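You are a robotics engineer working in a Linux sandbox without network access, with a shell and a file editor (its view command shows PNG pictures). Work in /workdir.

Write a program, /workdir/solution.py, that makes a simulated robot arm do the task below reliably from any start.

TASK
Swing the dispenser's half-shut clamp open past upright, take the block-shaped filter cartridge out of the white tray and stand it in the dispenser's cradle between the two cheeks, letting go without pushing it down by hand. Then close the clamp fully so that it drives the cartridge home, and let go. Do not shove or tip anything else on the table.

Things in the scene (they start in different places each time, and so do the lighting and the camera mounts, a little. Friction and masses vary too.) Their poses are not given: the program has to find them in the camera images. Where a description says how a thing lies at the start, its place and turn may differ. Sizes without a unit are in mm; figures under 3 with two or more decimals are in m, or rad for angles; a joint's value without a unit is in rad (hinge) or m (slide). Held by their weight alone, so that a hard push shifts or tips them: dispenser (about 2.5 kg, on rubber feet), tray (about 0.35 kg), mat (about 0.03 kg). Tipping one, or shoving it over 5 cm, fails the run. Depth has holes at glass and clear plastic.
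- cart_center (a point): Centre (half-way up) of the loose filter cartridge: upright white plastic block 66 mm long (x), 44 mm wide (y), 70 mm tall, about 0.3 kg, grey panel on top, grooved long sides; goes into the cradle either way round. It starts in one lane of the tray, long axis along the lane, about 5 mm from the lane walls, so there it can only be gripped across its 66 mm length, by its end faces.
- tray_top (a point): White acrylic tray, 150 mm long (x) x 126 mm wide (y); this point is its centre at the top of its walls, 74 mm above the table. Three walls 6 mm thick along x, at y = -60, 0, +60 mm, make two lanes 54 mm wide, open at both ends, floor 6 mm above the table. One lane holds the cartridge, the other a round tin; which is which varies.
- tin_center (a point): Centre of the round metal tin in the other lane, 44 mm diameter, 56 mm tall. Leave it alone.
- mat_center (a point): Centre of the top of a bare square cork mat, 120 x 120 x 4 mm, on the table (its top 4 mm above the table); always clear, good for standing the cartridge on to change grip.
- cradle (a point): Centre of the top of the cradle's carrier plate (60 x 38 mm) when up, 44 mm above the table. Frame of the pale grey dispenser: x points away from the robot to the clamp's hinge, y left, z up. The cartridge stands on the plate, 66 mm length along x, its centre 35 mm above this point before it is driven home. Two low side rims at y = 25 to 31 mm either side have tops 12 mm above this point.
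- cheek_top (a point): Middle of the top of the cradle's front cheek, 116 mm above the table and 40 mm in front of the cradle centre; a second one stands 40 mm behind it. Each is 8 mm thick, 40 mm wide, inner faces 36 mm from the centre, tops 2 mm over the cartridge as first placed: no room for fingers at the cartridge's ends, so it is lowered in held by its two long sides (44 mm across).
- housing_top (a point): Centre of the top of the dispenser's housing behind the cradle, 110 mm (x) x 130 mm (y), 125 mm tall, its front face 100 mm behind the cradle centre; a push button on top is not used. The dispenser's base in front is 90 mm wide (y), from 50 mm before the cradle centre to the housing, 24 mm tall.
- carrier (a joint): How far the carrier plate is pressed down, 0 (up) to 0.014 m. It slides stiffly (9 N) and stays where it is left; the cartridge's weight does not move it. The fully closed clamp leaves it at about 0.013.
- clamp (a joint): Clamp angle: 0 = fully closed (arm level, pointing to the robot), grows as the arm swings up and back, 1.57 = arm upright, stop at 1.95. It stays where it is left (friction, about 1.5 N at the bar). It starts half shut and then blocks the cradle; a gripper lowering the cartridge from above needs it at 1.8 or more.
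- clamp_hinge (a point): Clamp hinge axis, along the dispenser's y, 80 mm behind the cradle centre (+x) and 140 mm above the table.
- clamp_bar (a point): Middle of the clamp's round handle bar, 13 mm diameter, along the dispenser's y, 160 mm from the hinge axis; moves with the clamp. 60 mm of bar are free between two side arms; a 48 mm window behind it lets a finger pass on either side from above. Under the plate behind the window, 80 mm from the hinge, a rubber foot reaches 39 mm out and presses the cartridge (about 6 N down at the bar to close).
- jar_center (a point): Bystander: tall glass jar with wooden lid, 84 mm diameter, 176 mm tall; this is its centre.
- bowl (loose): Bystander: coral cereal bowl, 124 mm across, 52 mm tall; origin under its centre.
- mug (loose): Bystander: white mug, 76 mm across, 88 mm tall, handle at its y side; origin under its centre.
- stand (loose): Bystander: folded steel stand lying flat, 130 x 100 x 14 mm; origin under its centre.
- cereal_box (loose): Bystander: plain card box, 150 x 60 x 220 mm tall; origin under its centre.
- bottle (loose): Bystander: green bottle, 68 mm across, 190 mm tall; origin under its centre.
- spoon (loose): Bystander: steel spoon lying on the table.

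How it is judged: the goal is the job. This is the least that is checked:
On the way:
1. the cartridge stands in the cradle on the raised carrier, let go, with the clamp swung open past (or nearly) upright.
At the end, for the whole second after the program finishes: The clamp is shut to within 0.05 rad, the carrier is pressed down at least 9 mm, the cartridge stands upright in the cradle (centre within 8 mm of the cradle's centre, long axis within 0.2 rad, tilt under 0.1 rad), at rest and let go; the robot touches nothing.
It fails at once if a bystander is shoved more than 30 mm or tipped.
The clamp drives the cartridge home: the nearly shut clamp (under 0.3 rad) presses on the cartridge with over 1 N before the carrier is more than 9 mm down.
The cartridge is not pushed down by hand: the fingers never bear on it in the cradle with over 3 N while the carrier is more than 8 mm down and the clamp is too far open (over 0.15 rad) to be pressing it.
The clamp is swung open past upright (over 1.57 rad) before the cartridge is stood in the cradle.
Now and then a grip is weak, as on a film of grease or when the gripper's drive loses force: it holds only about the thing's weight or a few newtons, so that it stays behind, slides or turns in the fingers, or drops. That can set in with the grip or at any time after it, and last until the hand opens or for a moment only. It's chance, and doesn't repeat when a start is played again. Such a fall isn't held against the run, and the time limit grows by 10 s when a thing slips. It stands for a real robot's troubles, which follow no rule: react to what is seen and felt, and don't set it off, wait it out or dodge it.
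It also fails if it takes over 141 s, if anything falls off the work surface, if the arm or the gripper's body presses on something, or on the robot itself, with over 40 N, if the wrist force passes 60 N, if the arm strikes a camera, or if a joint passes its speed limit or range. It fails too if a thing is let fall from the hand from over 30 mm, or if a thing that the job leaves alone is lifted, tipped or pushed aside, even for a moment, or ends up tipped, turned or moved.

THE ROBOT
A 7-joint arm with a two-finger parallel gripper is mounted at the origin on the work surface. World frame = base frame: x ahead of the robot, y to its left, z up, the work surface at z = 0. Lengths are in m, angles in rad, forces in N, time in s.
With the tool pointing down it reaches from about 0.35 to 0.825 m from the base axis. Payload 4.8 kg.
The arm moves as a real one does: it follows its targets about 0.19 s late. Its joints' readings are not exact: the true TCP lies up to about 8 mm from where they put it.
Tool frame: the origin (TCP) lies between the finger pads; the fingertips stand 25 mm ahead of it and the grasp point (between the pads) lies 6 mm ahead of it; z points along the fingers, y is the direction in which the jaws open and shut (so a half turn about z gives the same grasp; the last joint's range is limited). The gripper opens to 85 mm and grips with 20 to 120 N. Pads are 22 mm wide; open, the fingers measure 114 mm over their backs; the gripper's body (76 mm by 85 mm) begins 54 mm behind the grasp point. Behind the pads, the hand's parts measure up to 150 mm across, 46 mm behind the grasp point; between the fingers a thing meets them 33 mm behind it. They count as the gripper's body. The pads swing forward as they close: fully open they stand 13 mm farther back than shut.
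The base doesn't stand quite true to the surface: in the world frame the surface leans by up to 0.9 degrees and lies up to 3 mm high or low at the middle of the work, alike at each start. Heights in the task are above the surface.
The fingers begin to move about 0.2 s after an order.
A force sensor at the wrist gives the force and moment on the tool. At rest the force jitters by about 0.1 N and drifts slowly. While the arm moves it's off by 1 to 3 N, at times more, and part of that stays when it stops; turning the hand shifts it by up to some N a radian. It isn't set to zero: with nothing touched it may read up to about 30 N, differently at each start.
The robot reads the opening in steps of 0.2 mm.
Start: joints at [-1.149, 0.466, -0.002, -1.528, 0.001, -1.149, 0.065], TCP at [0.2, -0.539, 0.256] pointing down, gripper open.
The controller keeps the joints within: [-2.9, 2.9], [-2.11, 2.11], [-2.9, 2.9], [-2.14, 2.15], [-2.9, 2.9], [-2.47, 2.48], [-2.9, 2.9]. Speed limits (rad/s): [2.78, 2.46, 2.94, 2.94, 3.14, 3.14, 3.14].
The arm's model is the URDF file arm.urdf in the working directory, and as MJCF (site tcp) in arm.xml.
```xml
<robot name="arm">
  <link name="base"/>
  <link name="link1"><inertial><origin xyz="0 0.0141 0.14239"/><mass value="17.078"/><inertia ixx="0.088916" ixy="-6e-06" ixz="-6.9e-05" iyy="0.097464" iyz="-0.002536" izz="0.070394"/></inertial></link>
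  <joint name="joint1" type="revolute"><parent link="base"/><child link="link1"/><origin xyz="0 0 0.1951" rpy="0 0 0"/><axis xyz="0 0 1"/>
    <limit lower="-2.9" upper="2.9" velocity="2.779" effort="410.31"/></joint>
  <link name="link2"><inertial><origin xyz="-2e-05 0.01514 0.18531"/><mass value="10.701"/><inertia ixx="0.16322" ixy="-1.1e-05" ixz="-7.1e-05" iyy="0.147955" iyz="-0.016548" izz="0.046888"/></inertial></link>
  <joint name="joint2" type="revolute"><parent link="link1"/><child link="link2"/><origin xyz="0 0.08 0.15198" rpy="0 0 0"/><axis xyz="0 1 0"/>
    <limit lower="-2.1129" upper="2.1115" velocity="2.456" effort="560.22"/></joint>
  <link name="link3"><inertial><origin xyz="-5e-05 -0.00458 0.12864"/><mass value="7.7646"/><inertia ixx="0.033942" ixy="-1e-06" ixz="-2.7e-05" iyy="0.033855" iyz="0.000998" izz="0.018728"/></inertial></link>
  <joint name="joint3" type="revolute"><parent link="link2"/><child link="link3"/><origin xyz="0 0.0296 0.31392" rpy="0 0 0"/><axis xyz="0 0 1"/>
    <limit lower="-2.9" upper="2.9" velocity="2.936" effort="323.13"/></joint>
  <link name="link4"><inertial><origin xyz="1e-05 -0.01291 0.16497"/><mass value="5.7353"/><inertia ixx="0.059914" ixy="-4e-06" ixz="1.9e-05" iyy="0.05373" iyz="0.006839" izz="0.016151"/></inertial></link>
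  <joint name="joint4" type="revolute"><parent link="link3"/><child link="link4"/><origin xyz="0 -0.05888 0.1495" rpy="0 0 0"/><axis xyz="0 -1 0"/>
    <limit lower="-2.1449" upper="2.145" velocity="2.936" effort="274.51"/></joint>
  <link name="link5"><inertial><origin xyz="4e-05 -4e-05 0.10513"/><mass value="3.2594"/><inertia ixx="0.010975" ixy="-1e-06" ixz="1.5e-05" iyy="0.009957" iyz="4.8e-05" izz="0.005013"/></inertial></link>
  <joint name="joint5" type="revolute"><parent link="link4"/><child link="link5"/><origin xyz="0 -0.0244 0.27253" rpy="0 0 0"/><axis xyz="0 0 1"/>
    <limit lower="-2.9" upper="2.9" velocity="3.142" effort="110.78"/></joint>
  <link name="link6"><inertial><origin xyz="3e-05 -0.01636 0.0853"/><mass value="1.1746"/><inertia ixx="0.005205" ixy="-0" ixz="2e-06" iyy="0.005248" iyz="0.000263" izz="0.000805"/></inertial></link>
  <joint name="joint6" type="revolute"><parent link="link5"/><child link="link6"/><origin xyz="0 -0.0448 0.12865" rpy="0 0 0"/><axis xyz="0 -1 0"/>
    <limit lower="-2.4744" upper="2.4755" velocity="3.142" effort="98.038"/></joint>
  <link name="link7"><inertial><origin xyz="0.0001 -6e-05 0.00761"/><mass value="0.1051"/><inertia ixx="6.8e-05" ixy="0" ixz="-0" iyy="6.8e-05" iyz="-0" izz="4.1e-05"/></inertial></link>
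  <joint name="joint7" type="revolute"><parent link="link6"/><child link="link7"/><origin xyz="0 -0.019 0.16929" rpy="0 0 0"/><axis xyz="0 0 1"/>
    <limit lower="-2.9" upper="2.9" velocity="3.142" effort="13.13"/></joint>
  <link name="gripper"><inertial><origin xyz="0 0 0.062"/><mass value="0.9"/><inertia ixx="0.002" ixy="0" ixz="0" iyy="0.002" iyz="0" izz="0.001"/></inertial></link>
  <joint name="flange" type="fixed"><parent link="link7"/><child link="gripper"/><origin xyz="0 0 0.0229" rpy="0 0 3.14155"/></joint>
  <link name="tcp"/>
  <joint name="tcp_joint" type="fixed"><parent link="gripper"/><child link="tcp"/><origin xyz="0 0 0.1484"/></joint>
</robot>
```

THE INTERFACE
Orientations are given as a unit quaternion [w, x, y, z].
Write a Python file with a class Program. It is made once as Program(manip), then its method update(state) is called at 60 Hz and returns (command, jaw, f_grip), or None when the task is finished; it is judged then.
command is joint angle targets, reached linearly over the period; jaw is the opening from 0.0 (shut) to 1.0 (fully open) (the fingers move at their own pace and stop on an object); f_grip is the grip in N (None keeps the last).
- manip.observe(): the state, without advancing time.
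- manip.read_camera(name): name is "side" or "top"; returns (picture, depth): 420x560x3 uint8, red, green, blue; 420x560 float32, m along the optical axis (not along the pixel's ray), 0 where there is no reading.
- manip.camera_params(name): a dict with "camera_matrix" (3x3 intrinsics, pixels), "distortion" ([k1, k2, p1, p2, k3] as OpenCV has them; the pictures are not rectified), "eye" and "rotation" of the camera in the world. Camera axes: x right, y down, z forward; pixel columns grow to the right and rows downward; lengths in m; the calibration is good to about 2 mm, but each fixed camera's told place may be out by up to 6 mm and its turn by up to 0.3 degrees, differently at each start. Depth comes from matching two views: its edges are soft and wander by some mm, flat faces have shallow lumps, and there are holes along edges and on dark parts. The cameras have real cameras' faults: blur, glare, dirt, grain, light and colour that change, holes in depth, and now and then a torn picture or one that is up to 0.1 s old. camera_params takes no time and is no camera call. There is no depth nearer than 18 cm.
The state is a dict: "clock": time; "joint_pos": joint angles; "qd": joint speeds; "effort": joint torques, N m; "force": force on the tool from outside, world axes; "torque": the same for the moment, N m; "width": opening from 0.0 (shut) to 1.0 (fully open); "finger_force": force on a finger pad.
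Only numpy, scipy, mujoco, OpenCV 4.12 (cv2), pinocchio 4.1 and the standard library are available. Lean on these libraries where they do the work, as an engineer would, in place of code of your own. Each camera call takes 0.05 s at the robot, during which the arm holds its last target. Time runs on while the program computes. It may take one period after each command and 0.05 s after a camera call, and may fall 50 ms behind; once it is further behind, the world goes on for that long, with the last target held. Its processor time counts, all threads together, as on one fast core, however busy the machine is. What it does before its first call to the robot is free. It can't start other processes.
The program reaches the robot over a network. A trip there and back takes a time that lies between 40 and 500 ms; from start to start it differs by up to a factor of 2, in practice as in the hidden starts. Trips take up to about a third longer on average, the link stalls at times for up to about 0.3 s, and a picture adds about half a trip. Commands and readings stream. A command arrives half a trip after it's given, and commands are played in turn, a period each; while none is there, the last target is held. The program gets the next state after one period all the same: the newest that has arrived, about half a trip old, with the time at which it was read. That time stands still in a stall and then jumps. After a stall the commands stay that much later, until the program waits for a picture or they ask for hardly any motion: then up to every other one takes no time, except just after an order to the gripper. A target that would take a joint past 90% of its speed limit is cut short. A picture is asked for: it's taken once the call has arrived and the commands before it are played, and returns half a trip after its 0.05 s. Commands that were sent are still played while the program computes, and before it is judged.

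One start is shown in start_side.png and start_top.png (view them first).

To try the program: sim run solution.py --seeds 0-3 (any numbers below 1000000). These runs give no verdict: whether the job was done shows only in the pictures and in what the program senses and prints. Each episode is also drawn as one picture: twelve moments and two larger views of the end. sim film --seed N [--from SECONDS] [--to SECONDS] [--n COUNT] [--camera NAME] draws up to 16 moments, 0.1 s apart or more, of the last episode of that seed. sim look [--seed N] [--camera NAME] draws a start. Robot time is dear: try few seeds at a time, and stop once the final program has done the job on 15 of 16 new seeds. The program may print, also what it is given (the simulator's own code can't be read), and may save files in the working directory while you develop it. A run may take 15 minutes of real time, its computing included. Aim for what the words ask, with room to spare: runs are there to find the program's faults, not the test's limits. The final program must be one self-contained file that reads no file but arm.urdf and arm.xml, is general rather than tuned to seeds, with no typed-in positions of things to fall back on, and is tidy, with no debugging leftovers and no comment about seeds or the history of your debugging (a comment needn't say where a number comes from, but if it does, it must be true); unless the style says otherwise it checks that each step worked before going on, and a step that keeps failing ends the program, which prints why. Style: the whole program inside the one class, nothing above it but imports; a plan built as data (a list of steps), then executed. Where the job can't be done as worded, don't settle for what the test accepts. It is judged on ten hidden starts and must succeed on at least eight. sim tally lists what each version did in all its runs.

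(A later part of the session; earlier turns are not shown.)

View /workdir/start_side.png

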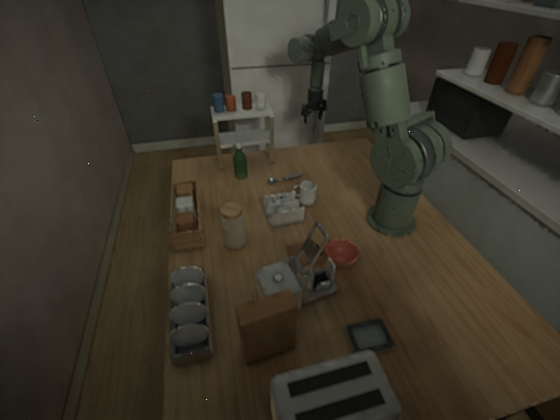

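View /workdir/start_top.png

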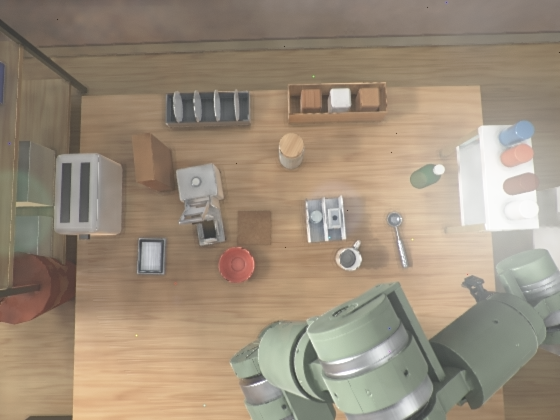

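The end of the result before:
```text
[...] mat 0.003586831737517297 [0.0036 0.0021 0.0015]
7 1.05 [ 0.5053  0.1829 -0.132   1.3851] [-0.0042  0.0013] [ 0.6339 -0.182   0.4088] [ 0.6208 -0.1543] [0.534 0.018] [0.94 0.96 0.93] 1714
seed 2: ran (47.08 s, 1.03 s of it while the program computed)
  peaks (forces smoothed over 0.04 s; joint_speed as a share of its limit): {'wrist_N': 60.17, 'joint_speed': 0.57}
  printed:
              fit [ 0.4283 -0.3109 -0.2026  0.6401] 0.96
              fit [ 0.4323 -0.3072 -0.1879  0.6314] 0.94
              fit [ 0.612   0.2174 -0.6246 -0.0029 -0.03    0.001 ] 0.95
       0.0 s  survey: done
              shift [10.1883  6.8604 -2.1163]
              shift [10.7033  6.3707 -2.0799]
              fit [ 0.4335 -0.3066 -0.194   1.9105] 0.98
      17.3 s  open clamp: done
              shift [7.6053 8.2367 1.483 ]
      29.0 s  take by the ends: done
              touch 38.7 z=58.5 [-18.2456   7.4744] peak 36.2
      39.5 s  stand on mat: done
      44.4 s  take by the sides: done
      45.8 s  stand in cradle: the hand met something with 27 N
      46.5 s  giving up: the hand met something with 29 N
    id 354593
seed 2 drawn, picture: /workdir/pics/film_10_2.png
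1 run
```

```bash
cd /workdir; cat > dev/show.py <<'E'
import pickle,sys,numpy as np
np.set_printoptions(precision=3,suppress=True,linewidth=200)
log,_=pickle.load(open('/workdir/data/run%s.pkl'%sys.argv[1],'rb')); a,b,n=map(float,sys.argv[2:5])
for l in [l for l in log if a<=l['clock']<=b][::int(n)]:
    print('%.2f'%l['clock'],(l['p']*1000).round(1),((l['cmd']-l['p'])*1000).round(1),'%.2f'%l['yaw'],l['force'].round(1),l['torque'].round(2),'%.1f %.1f %.1f'%(l['jaw']*1000,l['width']*85,l['finger_force']))
E
python dev/show.py 354593 37.8 47 8;  python dev/show.py 354593 11 17 10
```

View /workdir/pics/film_10_2.png

```text
37.81 [530.    5.9  59.2] [-0.   0.1 -1.5] 0.95 [ -1.1  -2.5 -17.6] [ 0.17  0.15 -0.05] 0.0 65.5 28.8
37.94 [530.1   5.9  58.8] [-0.1  0.1 -1.6] 0.95 [ -1.3  -2.7 -17.4] [ 0.16  0.15 -0.06] 0.0 65.5 28.8
38.08 [530.2   5.9  58.5] [-0.2  0.1  0. ] 0.95 [-1.5 -2.3 -7.6] [ 0.39  0.46 -0.04] 0.0 65.5 29.9
38.21 [530.2   5.9  58.4] [-0.2  0.1  0.1] 0.95 [-3.6 -1.4  1.2] [ 0.68  1.07 -0.05] 0.0 65.5 30.9
38.34 [530.3   6.   58.4] [-0.3  0.   0.1] 0.95 [-5.8 -1.   3. ] [ 0.81  1.59 -0.01] 0.0 65.5 31.2
38.48 [530.3   5.9  58.4] [-0.3  0.1  0.1] 0.95 [-7.3 -0.1 17.9] [ 1.14  2.06 -0.04] 0.0 65.5 32.9
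38.61 [530.3   5.9  58.4] [-0.3  0.1  0.1] 0.95 [-7.3 -0.  18.2] [ 1.14  2.07 -0.03] 0.0 65.5 32.9
38.74 [530.3   5.9  58.4] [-0.3  0.1  0.1] 0.95 [-7.3 -0.  18.2] [ 1.16  2.08 -0.03] 0.0 65.5 32.9
38.88 [530.3   5.9  58.4] [-0.3  0.1  0.1] 0.95 [-7.2 -0.1 18.2] [ 1.15  2.07 -0.04] 85.0 65.5 32.9
39.01 [530.3   5.9  58.4] [-0.3  0.1  0.1] 0.95 [-7.2  0.  18.2] [ 1.16  2.08 -0.02] 85.0 65.5 32.9
39.14 [530.3   5.9  58.4] [-0.3  0.1  0.1] 0.95 [-7.3 -0.  18.2] [ 1.14  2.06 -0.03] 85.0 65.5 32.9
39.27 [530.3   5.9  58.4] [-0.3  0.1  0.1] 0.95 [-7.3 -0.  18.1] [ 1.15  2.05 -0.03] 85.0 65.5 32.9
39.41 [530.3   6.   58.3] [-0.3  0.   0.2] 0.95 [ -0.6  -2.6 -13.8] [ 0.17  0.12 -0.05] 85.0 72.3 0.0
39.54 [530.2   5.9  58.3] [-0.2  0.1  0.9] 0.95 [ -1.2  -2.7 -14.4] [ 0.16  0.17 -0.03] 85.0 85.0 0.0
39.67 [530.2   5.9  58.3] [-0.2  0.1 12. ] 0.95 [ -1.1  -2.7 -14.5] [ 0.17  0.13 -0.04] 85.0 85.0 0.0
39.81 [530.2   5.9  58.3] [-0.2  0.1 32.1] 0.95 [ -1.2  -2.7 -14.5] [ 0.15  0.16 -0.03] 85.0 85.0 0.0
39.94 [530.2   5.9  58.3] [-0.2  0.1 45. ] 0.95 [ -1.3  -2.6 -14.5] [ 0.15  0.17 -0.05] 85.0 85.0 0.0
40.08 [529.5   5.9  58.8] [ 0.5  0.1 45.7] 0.95 [ -1.   -2.7 -14.8] [ 0.16  0.12 -0.04] 85.0 85.0 0.0
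40.21 [523.9   5.6  68.1] [ 6.1  0.4 36.4] 0.93 [ -1.3  -2.8 -15.4] [ 0.16  0.16 -0.04] 85.0 85.0 0.0
40.34 [524.4   5.8  89. ] [ 5.6  0.2 15.5] 0.86 [ -1.8  -2.7 -14.7] [ 0.15  0.2  -0.04] 85.0 85.0 0.0
40.48 [531.8   6.4 106.8] [-1.8 -0.4 -2.3] 0.72 [ -1.2  -2.8 -13.2] [ 0.17  0.12 -0.05] 85.0 85.0 0.0
40.61 [532.    6.5 108.8] [-2.  -0.5 -4.3] 0.53 [ -1.3  -2.6 -14.4] [ 0.16  0.17 -0.04] 85.0 85.0 0.0
40.74 [530.1   6.3 105.8] [-0.1 -0.3 -1.3] 0.30 [ -1.1  -2.6 -14. ] [ 0.18  0.15 -0.05] 85.0 85.0 0.0
40.88 [529.    6.2 103.6] [ 1.  -0.2  1. ] 0.05 [ -0.8  -2.7 -14.5] [ 0.17  0.12 -0.04] 85.0 85.0 0.0
41.01 [528.8   6.2 103.3] [ 1.2 -0.2  1.2] -0.18 [ -0.8  -2.6 -13.8] [ 0.2   0.14 -0.03] 85.0 85.0 0.0
41.14 [528.8   6.2 103.3] [ 1.2 -0.2  1.2] -0.38 [ -0.8  -2.2 -14.4] [ 0.21  0.08 -0.03] 85.0 85.0 0.0
41.27 [528.8   6.2 103.3] [ 1.2 -0.2  1.2] -0.52 [ -0.8  -3.1 -14. ] [ 0.24  0.05 -0.03] 85.0 85.0 0.0
41.41 [528.8   6.2 103.3] [ 1.2 -0.2  1.2] -0.60 [ -1.5  -2.7 -14.1] [ 0.22 -0.01  0.  ] 85.0 85.0 0.0
41.54 [528.8   6.2 103.3] [ 1.2 -0.2  1.2] -0.62 [  0.2  -3.9 -14.1] [ 0.24 -0.06  0.  ] 85.0 85.0 0.0
41.67 [528.8   6.2 103.3] [ 1.2 -0.2  1.1] -0.62 [ -0.3  -3.5 -14.4] [ 0.23 -0.1   0.  ] 85.0 85.0 0.0
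41.81 [528.8   6.2 103.3] [ 1.2 -0.2 -0.3] -0.62 [ -0.4  -3.2 -14.9] [ 0.19 -0.12  0.01] 85.0 85.0 0.0
41.94 [528.8   6.2 103.3] [ 1.2 -0.2 -4.6] -0.62 [ -0.2  -3.  -14.5] [ 0.18 -0.13  0.03] 85.0 85.0 0.0
42.08 [528.8   6.2 103.3] [  1.2  -0.2 -11.7] -0.62 [ -0.6  -3.  -14.4] [ 0.19 -0.16  0.02] 85.0 85.0 0.0
42.21 [528.8   6.2 103.3] [  1.2  -0.2 -20.7] -0.62 [ -0.2  -3.4 -14.3] [ 0.19 -0.15  0.03] 85.0 85.0 0.0
42.34 [528.6   6.2 102.8] [  1.4  -0.2 -29.3] -0.62 [ -0.3  -3.4 -14. ] [ 0.19 -0.17  0.04] 85.0 85.0 0.0
42.48 [531.1   6.3  99.1] [ -1.1  -0.3 -33.2] -0.62 [ -0.7  -3.4 -14.5] [ 0.18 -0.15  0.02] 85.0 85.0 0.0
42.61 [533.4   6.4  91.7] [ -3.4  -0.4 -30.9] -0.62 [ -0.1  -3.8 -14.8] [ 0.19 -0.15  0.04] 85.0 85.0 0.0
42.74 [534.    6.4  82.1] [ -4.   -0.4 -23.4] -0.62 [ -0.5  -3.  -14.3] [ 0.21 -0.17  0.03] 85.0 85.0 0.0
42.88 [531.    5.8  71.8] [ -1.    0.2 -13.3] -0.62 [  0.1  -3.5 -14.5] [ 0.19 -0.14  0.04] 85.0 85.0 0.0
43.01 [529.9   5.7  64.4] [ 0.1  0.3 -5.9] -0.62 [ -0.2  -3.4 -14.4] [ 0.18 -0.15  0.03] 85.0 85.0 0.0
43.14 [530.    5.7  60.4] [ 0.   0.3 -1.9] -0.62 [ -0.2  -3.3 -14.4] [ 0.19 -0.15  0.02] 85.0 85.0 0.0
43.27 [530.1   5.7  59. ] [-0.1  0.3 -0.5] -0.62 [ -0.3  -3.3 -14.5] [ 0.19 -0.16  0.01] 85.0 85.0 0.0
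43.41 [530.3   5.7  59. ] [-0.3  0.3 -0.5] -0.62 [ -0.2  -3.3 -14.5] [ 0.18 -0.15  0.03] 0.0 85.0 0.0
43.54 [530.3   5.7  59. ] [-0.3  0.3 -0.4] -0.62 [ -0.2  -3.3 -14.4] [ 0.19 -0.15  0.03] 0.0 85.0 0.0
43.67 [530.3   5.7  58.9] [-0.3  0.3 -0.4] -0.62 [ -0.3  -3.3 -14.4] [ 0.19 -0.14  0.03] 0.0 85.0 0.0
43.81 [530.3   5.7  58.9] [-0.3  0.3 -0.4] -0.62 [ -0.1  -3.3 -14.3] [ 0.19 -0.14  0.04] 0.0 85.0 0.0
43.94 [530.3   5.7  58.9] [-0.3  0.3 -0.4] -0.62 [ -0.2  -3.3 -14.6] [ 0.2  -0.15  0.04] 0.0 82.7 0.0
44.08 [530.3   6.   58.9] [-0.3 -0.  -0.4] -0.62 [ -0.1  -3.4 -14.5] [ 0.18 -0.14  0.03] 0.0 64.7 0.0
44.21 [530.1   6.2  58.6] [-0.1 -0.2 -0.1] -0.62 [ -1.2  -3.3 -14.4] [ 0.15 -0.07  0.03] 0.0 45.1 0.2
44.34 [530.2   6.1  58.6] [-0.2 -0.1 -0.1] -0.62 [-2.5 -1.4 12.1] [0.29 0.48 0.02] 0.0 43.6 26.6
44.48 [530.2   6.1  58.6] [-0.2 -0.1  0.2] -0.62 [-2.6 -1.5 12.3] [0.28 0.47 0.03] 0.0 43.6 26.6
44.61 [530.2   6.1  58.6] [-0.2 -0.1  4.9] -0.62 [-2.5 -1.6 12.3] [0.26 0.49 0.01] 0.0 43.6 26.6
44.74 [530.2   6.1  58.6] [-0.2 -0.1 17.6] -0.62 [-2.7 -1.4 12.3] [0.27 0.48 0.02] 0.0 43.6 26.6
44.88 [530.2   6.1  58.6] [-0.2 -0.1 38.5] -0.62 [-2.6 -1.5 12.3] [0.26 0.5  0.02] 0.0 43.6 26.6
45.01 [530.2   6.1  58.6] [-0.2 -0.1 65. ] -0.62 [-2.7 -1.5 12.3] [0.26 0.5  0.02] 0.0 43.6 26.6
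45.14 [527.7   6.   60.5] [ 2.3 -0.  63.2] -0.62 [ -0.3  -3.2 -18.6] [ 0.19 -0.18  0.05] 0.0 43.6 26.0
45.27 [522.4   5.8  72.4] [ 7.6  0.2 24.7] -0.62 [ -1.5  -3.5 -18.8] [ 0.19 -0.1   0.04] 0.0 43.6 25.9
45.41 [523.4   6.   97.1] [  6.6  -0.  -20.9] -0.62 [ -0.8  -2.9 -18. ] [ 0.19 -0.15  0.03] 0.0 43.6 25.9
45.54 [528.4   6.5 123.9] [  1.6  -0.5 -60.4] -0.62 [ -0.5  -4.4 -15.5] [ 0.18 -0.11  0.03] 0.0 43.6 25.9
45.67 [534.3   6.9 125.2] [ -4.3  -0.9 -66.4] -0.62 [ -1.   -3.4 -15.8] [ 0.19 -0.09  0.04] 0.0 43.6 26.0
45.81 [536.9   6.9 100.8] [ -6.9  -0.9 -42.1] -0.62 [ -1.1  -2.7 -17.5] [ 0.18 -0.19  0.02] 0.0 43.6 26.0
45.94 [531.    6.3  73.6] [ -1.   -0.3 -10.5] -0.62 [ -0.6  -3.  -19. ] [ 0.19 -0.12  0.04] 0.0 43.6 25.9
46.08 [528.    6.1  59.9] [ 2.  -0.1 15.2] -0.62 [ -0.8  -3.2 -18.6] [ 0.2  -0.12  0.02] 0.0 43.6 25.9
46.21 [528.3   6.   58.6] [ 1.7 -0.  13. ] -0.62 [-17.1  -0.1  32.4] [ 0.41  2.79 -0.04] 0.0 43.6 31.2
46.34 [529.6   6.1  58.9] [ 0.4 -0.1  2.4] -0.62 [ -0.   -3.  -18.4] [ 0.21 -0.18  0.03] 0.0 43.6 26.0
46.48 [530.    6.2  62.5] [ 0.  -0.2 -4. ] -0.62 [  0.4  -3.7 -18.3] [ 0.21 -0.22  0.03] 0.0 43.6 26.0
11.01 [ 384.  -297.6  237.9] [ 1.6 -0.3  1.8] -1.77 [-9.4 -2.8 -7. ] [0.25 1.4  0.03] 19.0 19.0 4.5
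11.18 [ 384.  -297.6  237.9] [ 4.1 -0.8  5.5] -1.77 [-9.4 -2.8 -7.1] [0.23 1.42 0.02] 19.0 19.0 4.5
11.34 [ 384.  -297.6  237.9] [ 8.7 -1.7 11.7] -1.77 [-9.4 -2.7 -7.2] [0.24 1.4  0.  ] 19.0 19.0 4.5
11.51 [ 384.  -297.6  237.9] [15.7 -3.1 20.2] -1.77 [-9.5 -2.7 -7. ] [0.23 1.42 0.03] 19.0 19.0 4.5
11.68 [ 383.6 -297.3  239.7] [25.8 -5.4 28.4] -1.77 [ -1.4  -4.1 -15.2] [-0.02 -0.18  0.07] 19.0 19.0 0.0
11.84 [ 389.7 -300.1  248.3] [32.4 -5.1 30.5] -1.77 [ -6.8   2.4 -10.9] [ 1.19  0.92 -0.03] 19.0 19.0 3.8
12.01 [ 396.7 -301.3  256.6] [40.6 -6.9 32.6] -1.77 [ -7.8   0.2 -10. ] [ 0.78  1.05 -0.01] 19.0 19.0 3.8
12.18 [ 406.4 -303.3  266.6] [48.3 -8.3 31.5] -1.77 [ -5.6   0.  -11.7] [ 0.67  0.73 -0.  ] 19.0 19.0 2.8
12.34 [ 419.  -306.   277.4] [54.4 -9.3 27.5] -1.77 [ -4.3  -0.9 -11.9] [0.54 0.47 0.  ] 19.0 19.0 2.1
12.51 [ 434.1 -309.2  287.8] [58.  -9.8 21.4] -1.77 [ -3.4  -2.4 -12.2] [0.38 0.35 0.01] 19.0 19.0 1.7
12.68 [ 451.3 -312.8  296.8] [58.6 -9.7 14.2] -1.77 [ -4.   -2.5 -11.2] [0.25 0.35 0.02] 19.0 19.0 1.6
12.84 [ 469.9 -316.7  303.7] [55.8 -9.   7.2] -1.77 [ -2.8  -2.5 -12. ] [0.09 0.24 0.04] 19.0 19.0 1.2
13.01 [ 488.7 -320.6  307.9] [50.2 -7.6  1.6] -1.77 [ -2.7  -3.9 -13. ] [-0.02  0.14  0.05] 19.0 19.0 1.0
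13.18 [ 506.6 -324.3  309.7] [42.3 -5.9 -2. ] -1.77 [ -2.4  -4.3 -13. ] [-0.06  0.1   0.04] 19.0 19.0 0.8
13.34 [ 522.5 -327.4  309.6] [33.1 -4.2 -3.5] -1.77 [ -2.3  -5.1 -14.3] [-0.22  0.09  0.06] 19.0 19.0 0.7
13.51 [ 536.8 -329.4  308.8] [22.8 -3.  -3.8] -1.77 [ -2.3  -5.  -15. ] [-0.24  0.08  0.08] 19.0 19.0 0.8
13.68 [ 547.9 -330.2  307.2] [13.3 -2.5 -2.7] -1.77 [ -2.1  -5.3 -15.3] [-0.23  0.09  0.08] 19.0 19.0 0.8
13.84 [ 555.  -331.4  305.9] [ 6.5 -1.4 -1.5] -1.77 [ -2.3  -5.  -15.9] [-0.14  0.09  0.05] 19.0 19.0 0.8
14.01 [ 559.1 -332.1  305.1] [ 2.3 -0.6 -0.7] -1.77 [ -2.9  -4.5 -16.2] [-0.05  0.09  0.05] 19.0 19.0 0.9
14.18 [ 560.9 -332.5  304.8] [ 0.5 -0.2 -0.3] -1.77 [ -2.2  -4.  -16.1] [-0.02  0.1   0.06] 19.0 19.0 0.9
14.34 [ 561.4 -332.6  304.9] [ 0.1 -0.1 -0.4] -1.77 [ -2.4  -3.6 -16.4] [0.03 0.09 0.03] 32.0 19.0 0.9
14.51 [ 561.5 -332.6  304.9] [ 0.  -0.1 -0.4] -1.77 [ -2.4  -3.7 -15.9] [0.02 0.09 0.05] 32.0 19.0 0.9
14.68 [ 561.6 -332.7  304.8] [-0.1 -0.1 -0.3] -1.77 [ -1.8  -3.7 -14.2] [-0.01 -0.01  0.05] 32.0 19.0 0.6
14.84 [ 561.7 -332.7  304.7] [-0.2 -0.1 -0.2] -1.77 [ -0.4  -4.1 -14.6] [-0.04 -0.24  0.05] 32.0 19.5 0.0
15.01 [ 561.7 -332.6  304.6] [-0.2 -0.1  1.7] -1.77 [ -0.6  -3.9 -14.4] [-0.04 -0.21  0.06] 32.0 32.0 0.0
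15.18 [ 561.7 -332.6  304.6] [-0.2 -0.1 21.4] -1.77 [ -0.7  -3.8 -14.6] [-0.05 -0.23  0.07] 32.0 32.0 0.0
15.34 [ 561.7 -332.6  304.6] [-0.2 -0.1 49.3] -1.77 [ -0.7  -3.9 -14.5] [-0.04 -0.2   0.06] 32.0 32.0 0.0
15.51 [ 560.8 -332.2  306.4] [ 0.6 -0.6 58.6] -1.77 [ -1.2  -3.6 -14.7] [-0.03 -0.22  0.06] 32.0 32.0 0.0
15.68 [ 560.7 -332.1  320.6] [ 0.8 -0.7 44.4] -1.77 [ -0.2  -3.6 -15.3] [-0.04 -0.21  0.08] 32.0 32.0 0.0
15.84 [ 562.4 -333.   347.2] [-0.9  0.3 17.8] -1.77 [ -0.8  -4.  -13.6] [-0.04 -0.24  0.06] 32.0 32.0 0.0
16.01 [ 562.8 -333.2  362.4] [-1.3  0.5  2.6] -1.77 [ -0.7  -4.5 -13.8] [-0.04 -0.2   0.07] 32.0 32.0 0.0
16.18 [ 561.4 -332.5  363.9] [ 0.  -0.2  1.1] -1.77 [ -0.7  -4.1 -14.7] [-0.04 -0.22  0.07] 32.0 32.0 0.0
```

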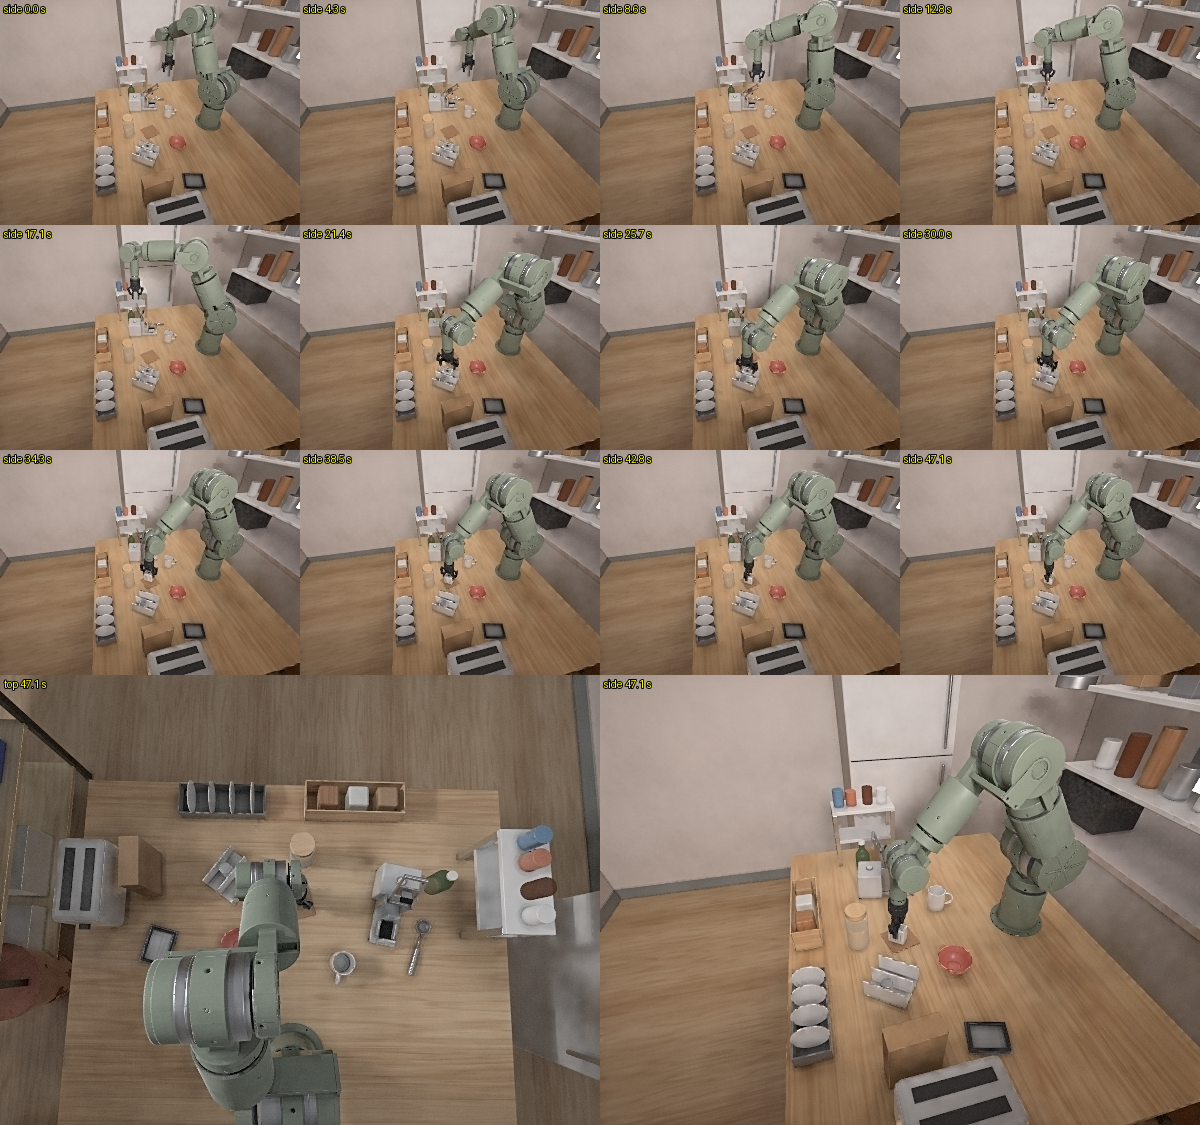

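```bash
cd /workdir; cat > dev/dyn.py <<'E'
import pickle,sys,numpy as np,cv2
from scipy import signal,optimize
np.set_printoptions(precision=3,suppress=True,linewidth=200)
log,_=pickle.load(open('/workdir/data/run354593.pkl','rb'))
t=np.array([l['clock'] for l in log]); Q=np.array([l['q'] for l in log]); M=np.array([l['joint_pos'] for l in log])
im=np.full((1500,1500,3),255,np.uint8)
for r,(a,b) in enumerate(((28.6,34.5),(39.3,43.6),(17.5,21))):
  m=(t>a)&(t<b); q=Q[m]; y=M[m]; n=np.arange(m.sum())/60
  for j,col in zip((0,1,3,5,6),((0,0,0),(0,0,255),(0,160,0),(255,0,0),(200,0,200))):
    def sim(x):
        u=np.interp(n-x[0],n,q[:,j]-q[0,j]); return signal.lsim(([x[3]*x[1],x[1]**2],[1,2*x[2]*x[1],x[1]**2]),u,n)[1]+q[0,j]
    f=optimize.least_squares(lambda x:(sim(x)-y[:,j])*1000,[.45,12,.7,.5],bounds=([0,2,.1,-1],[1,80,4,6]))
    g=optimize.minimize_scalar(lambda d:np.sum((np.interp(n-d,n,q[:,j])-y[:,j])**2),bounds=(0,1),method='bounded')
    print(a,j+1,f.x,'rms mrad %.2f'%np.sqrt(np.mean(f.fun**2)),'pure delay %.3f rms %.2f'%(g.x,1000*np.sqrt(g.fun/len(n))),'range %.3f'%np.ptp(q[:,j]))
    if j==0: d0=g.x
    if j==1 and r==1: d0=g.x
    if j<6:
      e=y[:,j]-np.interp(n-g.x,n,q[:,j]); v=np.gradient(np.interp(n-g.x,n,q[:,j]))*60
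      cv2.polylines(im,[np.c_[n*250,250+500*r-e*12000].astype(np.int32)],False,col,2); cv2.polylines(im,[np.c_[n*250,250+500*r-v*400].astype(np.int32)],False,col,1)
cv2.imwrite('pics/a.png',im)
E
python dev/dyn.py
```

View /workdir/pics/a.png

```text
28.6 1 [ 0.489 18.368  3.195  6.   ] rms mrad 0.35 pure delay 0.507 rms 0.76 range 0.302
28.6 2 [ 0.511 13.675  0.271  0.629] rms mrad 1.82 pure delay 0.508 rms 2.80 range 0.281
28.6 4 [ 0.508 22.92   0.1   -0.012] rms mrad 1.81 pure delay 0.518 rms 1.87 range 0.323
28.6 6 [ 0.467 24.977  1.689  2.077] rms mrad 1.42 pure delay 0.515 rms 1.98 range 0.281
28.6 7 [ 0.459 63.593  4.     4.548] rms mrad 0.43 pure delay 0.511 rms 1.32 range 0.302
39.3 1 [0.    9.834 4.    2.042] rms mrad 0.20 pure delay 0.091 rms 0.22 range 0.000
39.3 2 [ 0.467 10.029  0.486  0.571] rms mrad 1.43 pure delay 0.525 rms 2.71 range 0.079
39.3 4 [ 0.683 50.118  0.142  1.729] rms mrad 1.14 pure delay 0.656 rms 1.15 range 0.019
39.3 6 [ 0.467 25.761  1.717  1.908] rms mrad 1.19 pure delay 0.519 rms 1.93 range 0.097
39.3 7 [ 0.403 11.282  0.925  0.067] rms mrad 1.26 pure delay 0.560 rms 8.55 range 1.572
17.5 1 [ 0.467 24.633  1.199  1.239] rms mrad 2.54 pure delay 0.513 rms 2.86 range 0.858
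17.5 2 [ 0.55  29.     0.1    0.537] rms mrad 1.54 pure delay 0.539 rms 1.64 range 0.197
17.5 4 [ 0.499 15.409  3.28   6.   ] rms mrad 6.84 pure delay 0.526 rms 7.19 range 0.453
17.5 6 [ 0.45  23.467  1.781  1.993] rms mrad 4.92 pure delay 0.513 rms 6.36 range 0.564
17.5 7 [ 0.45  27.037  1.907  2.09 ] rms mrad 5.16 pure delay 0.512 rms 9.56 range 1.838
```

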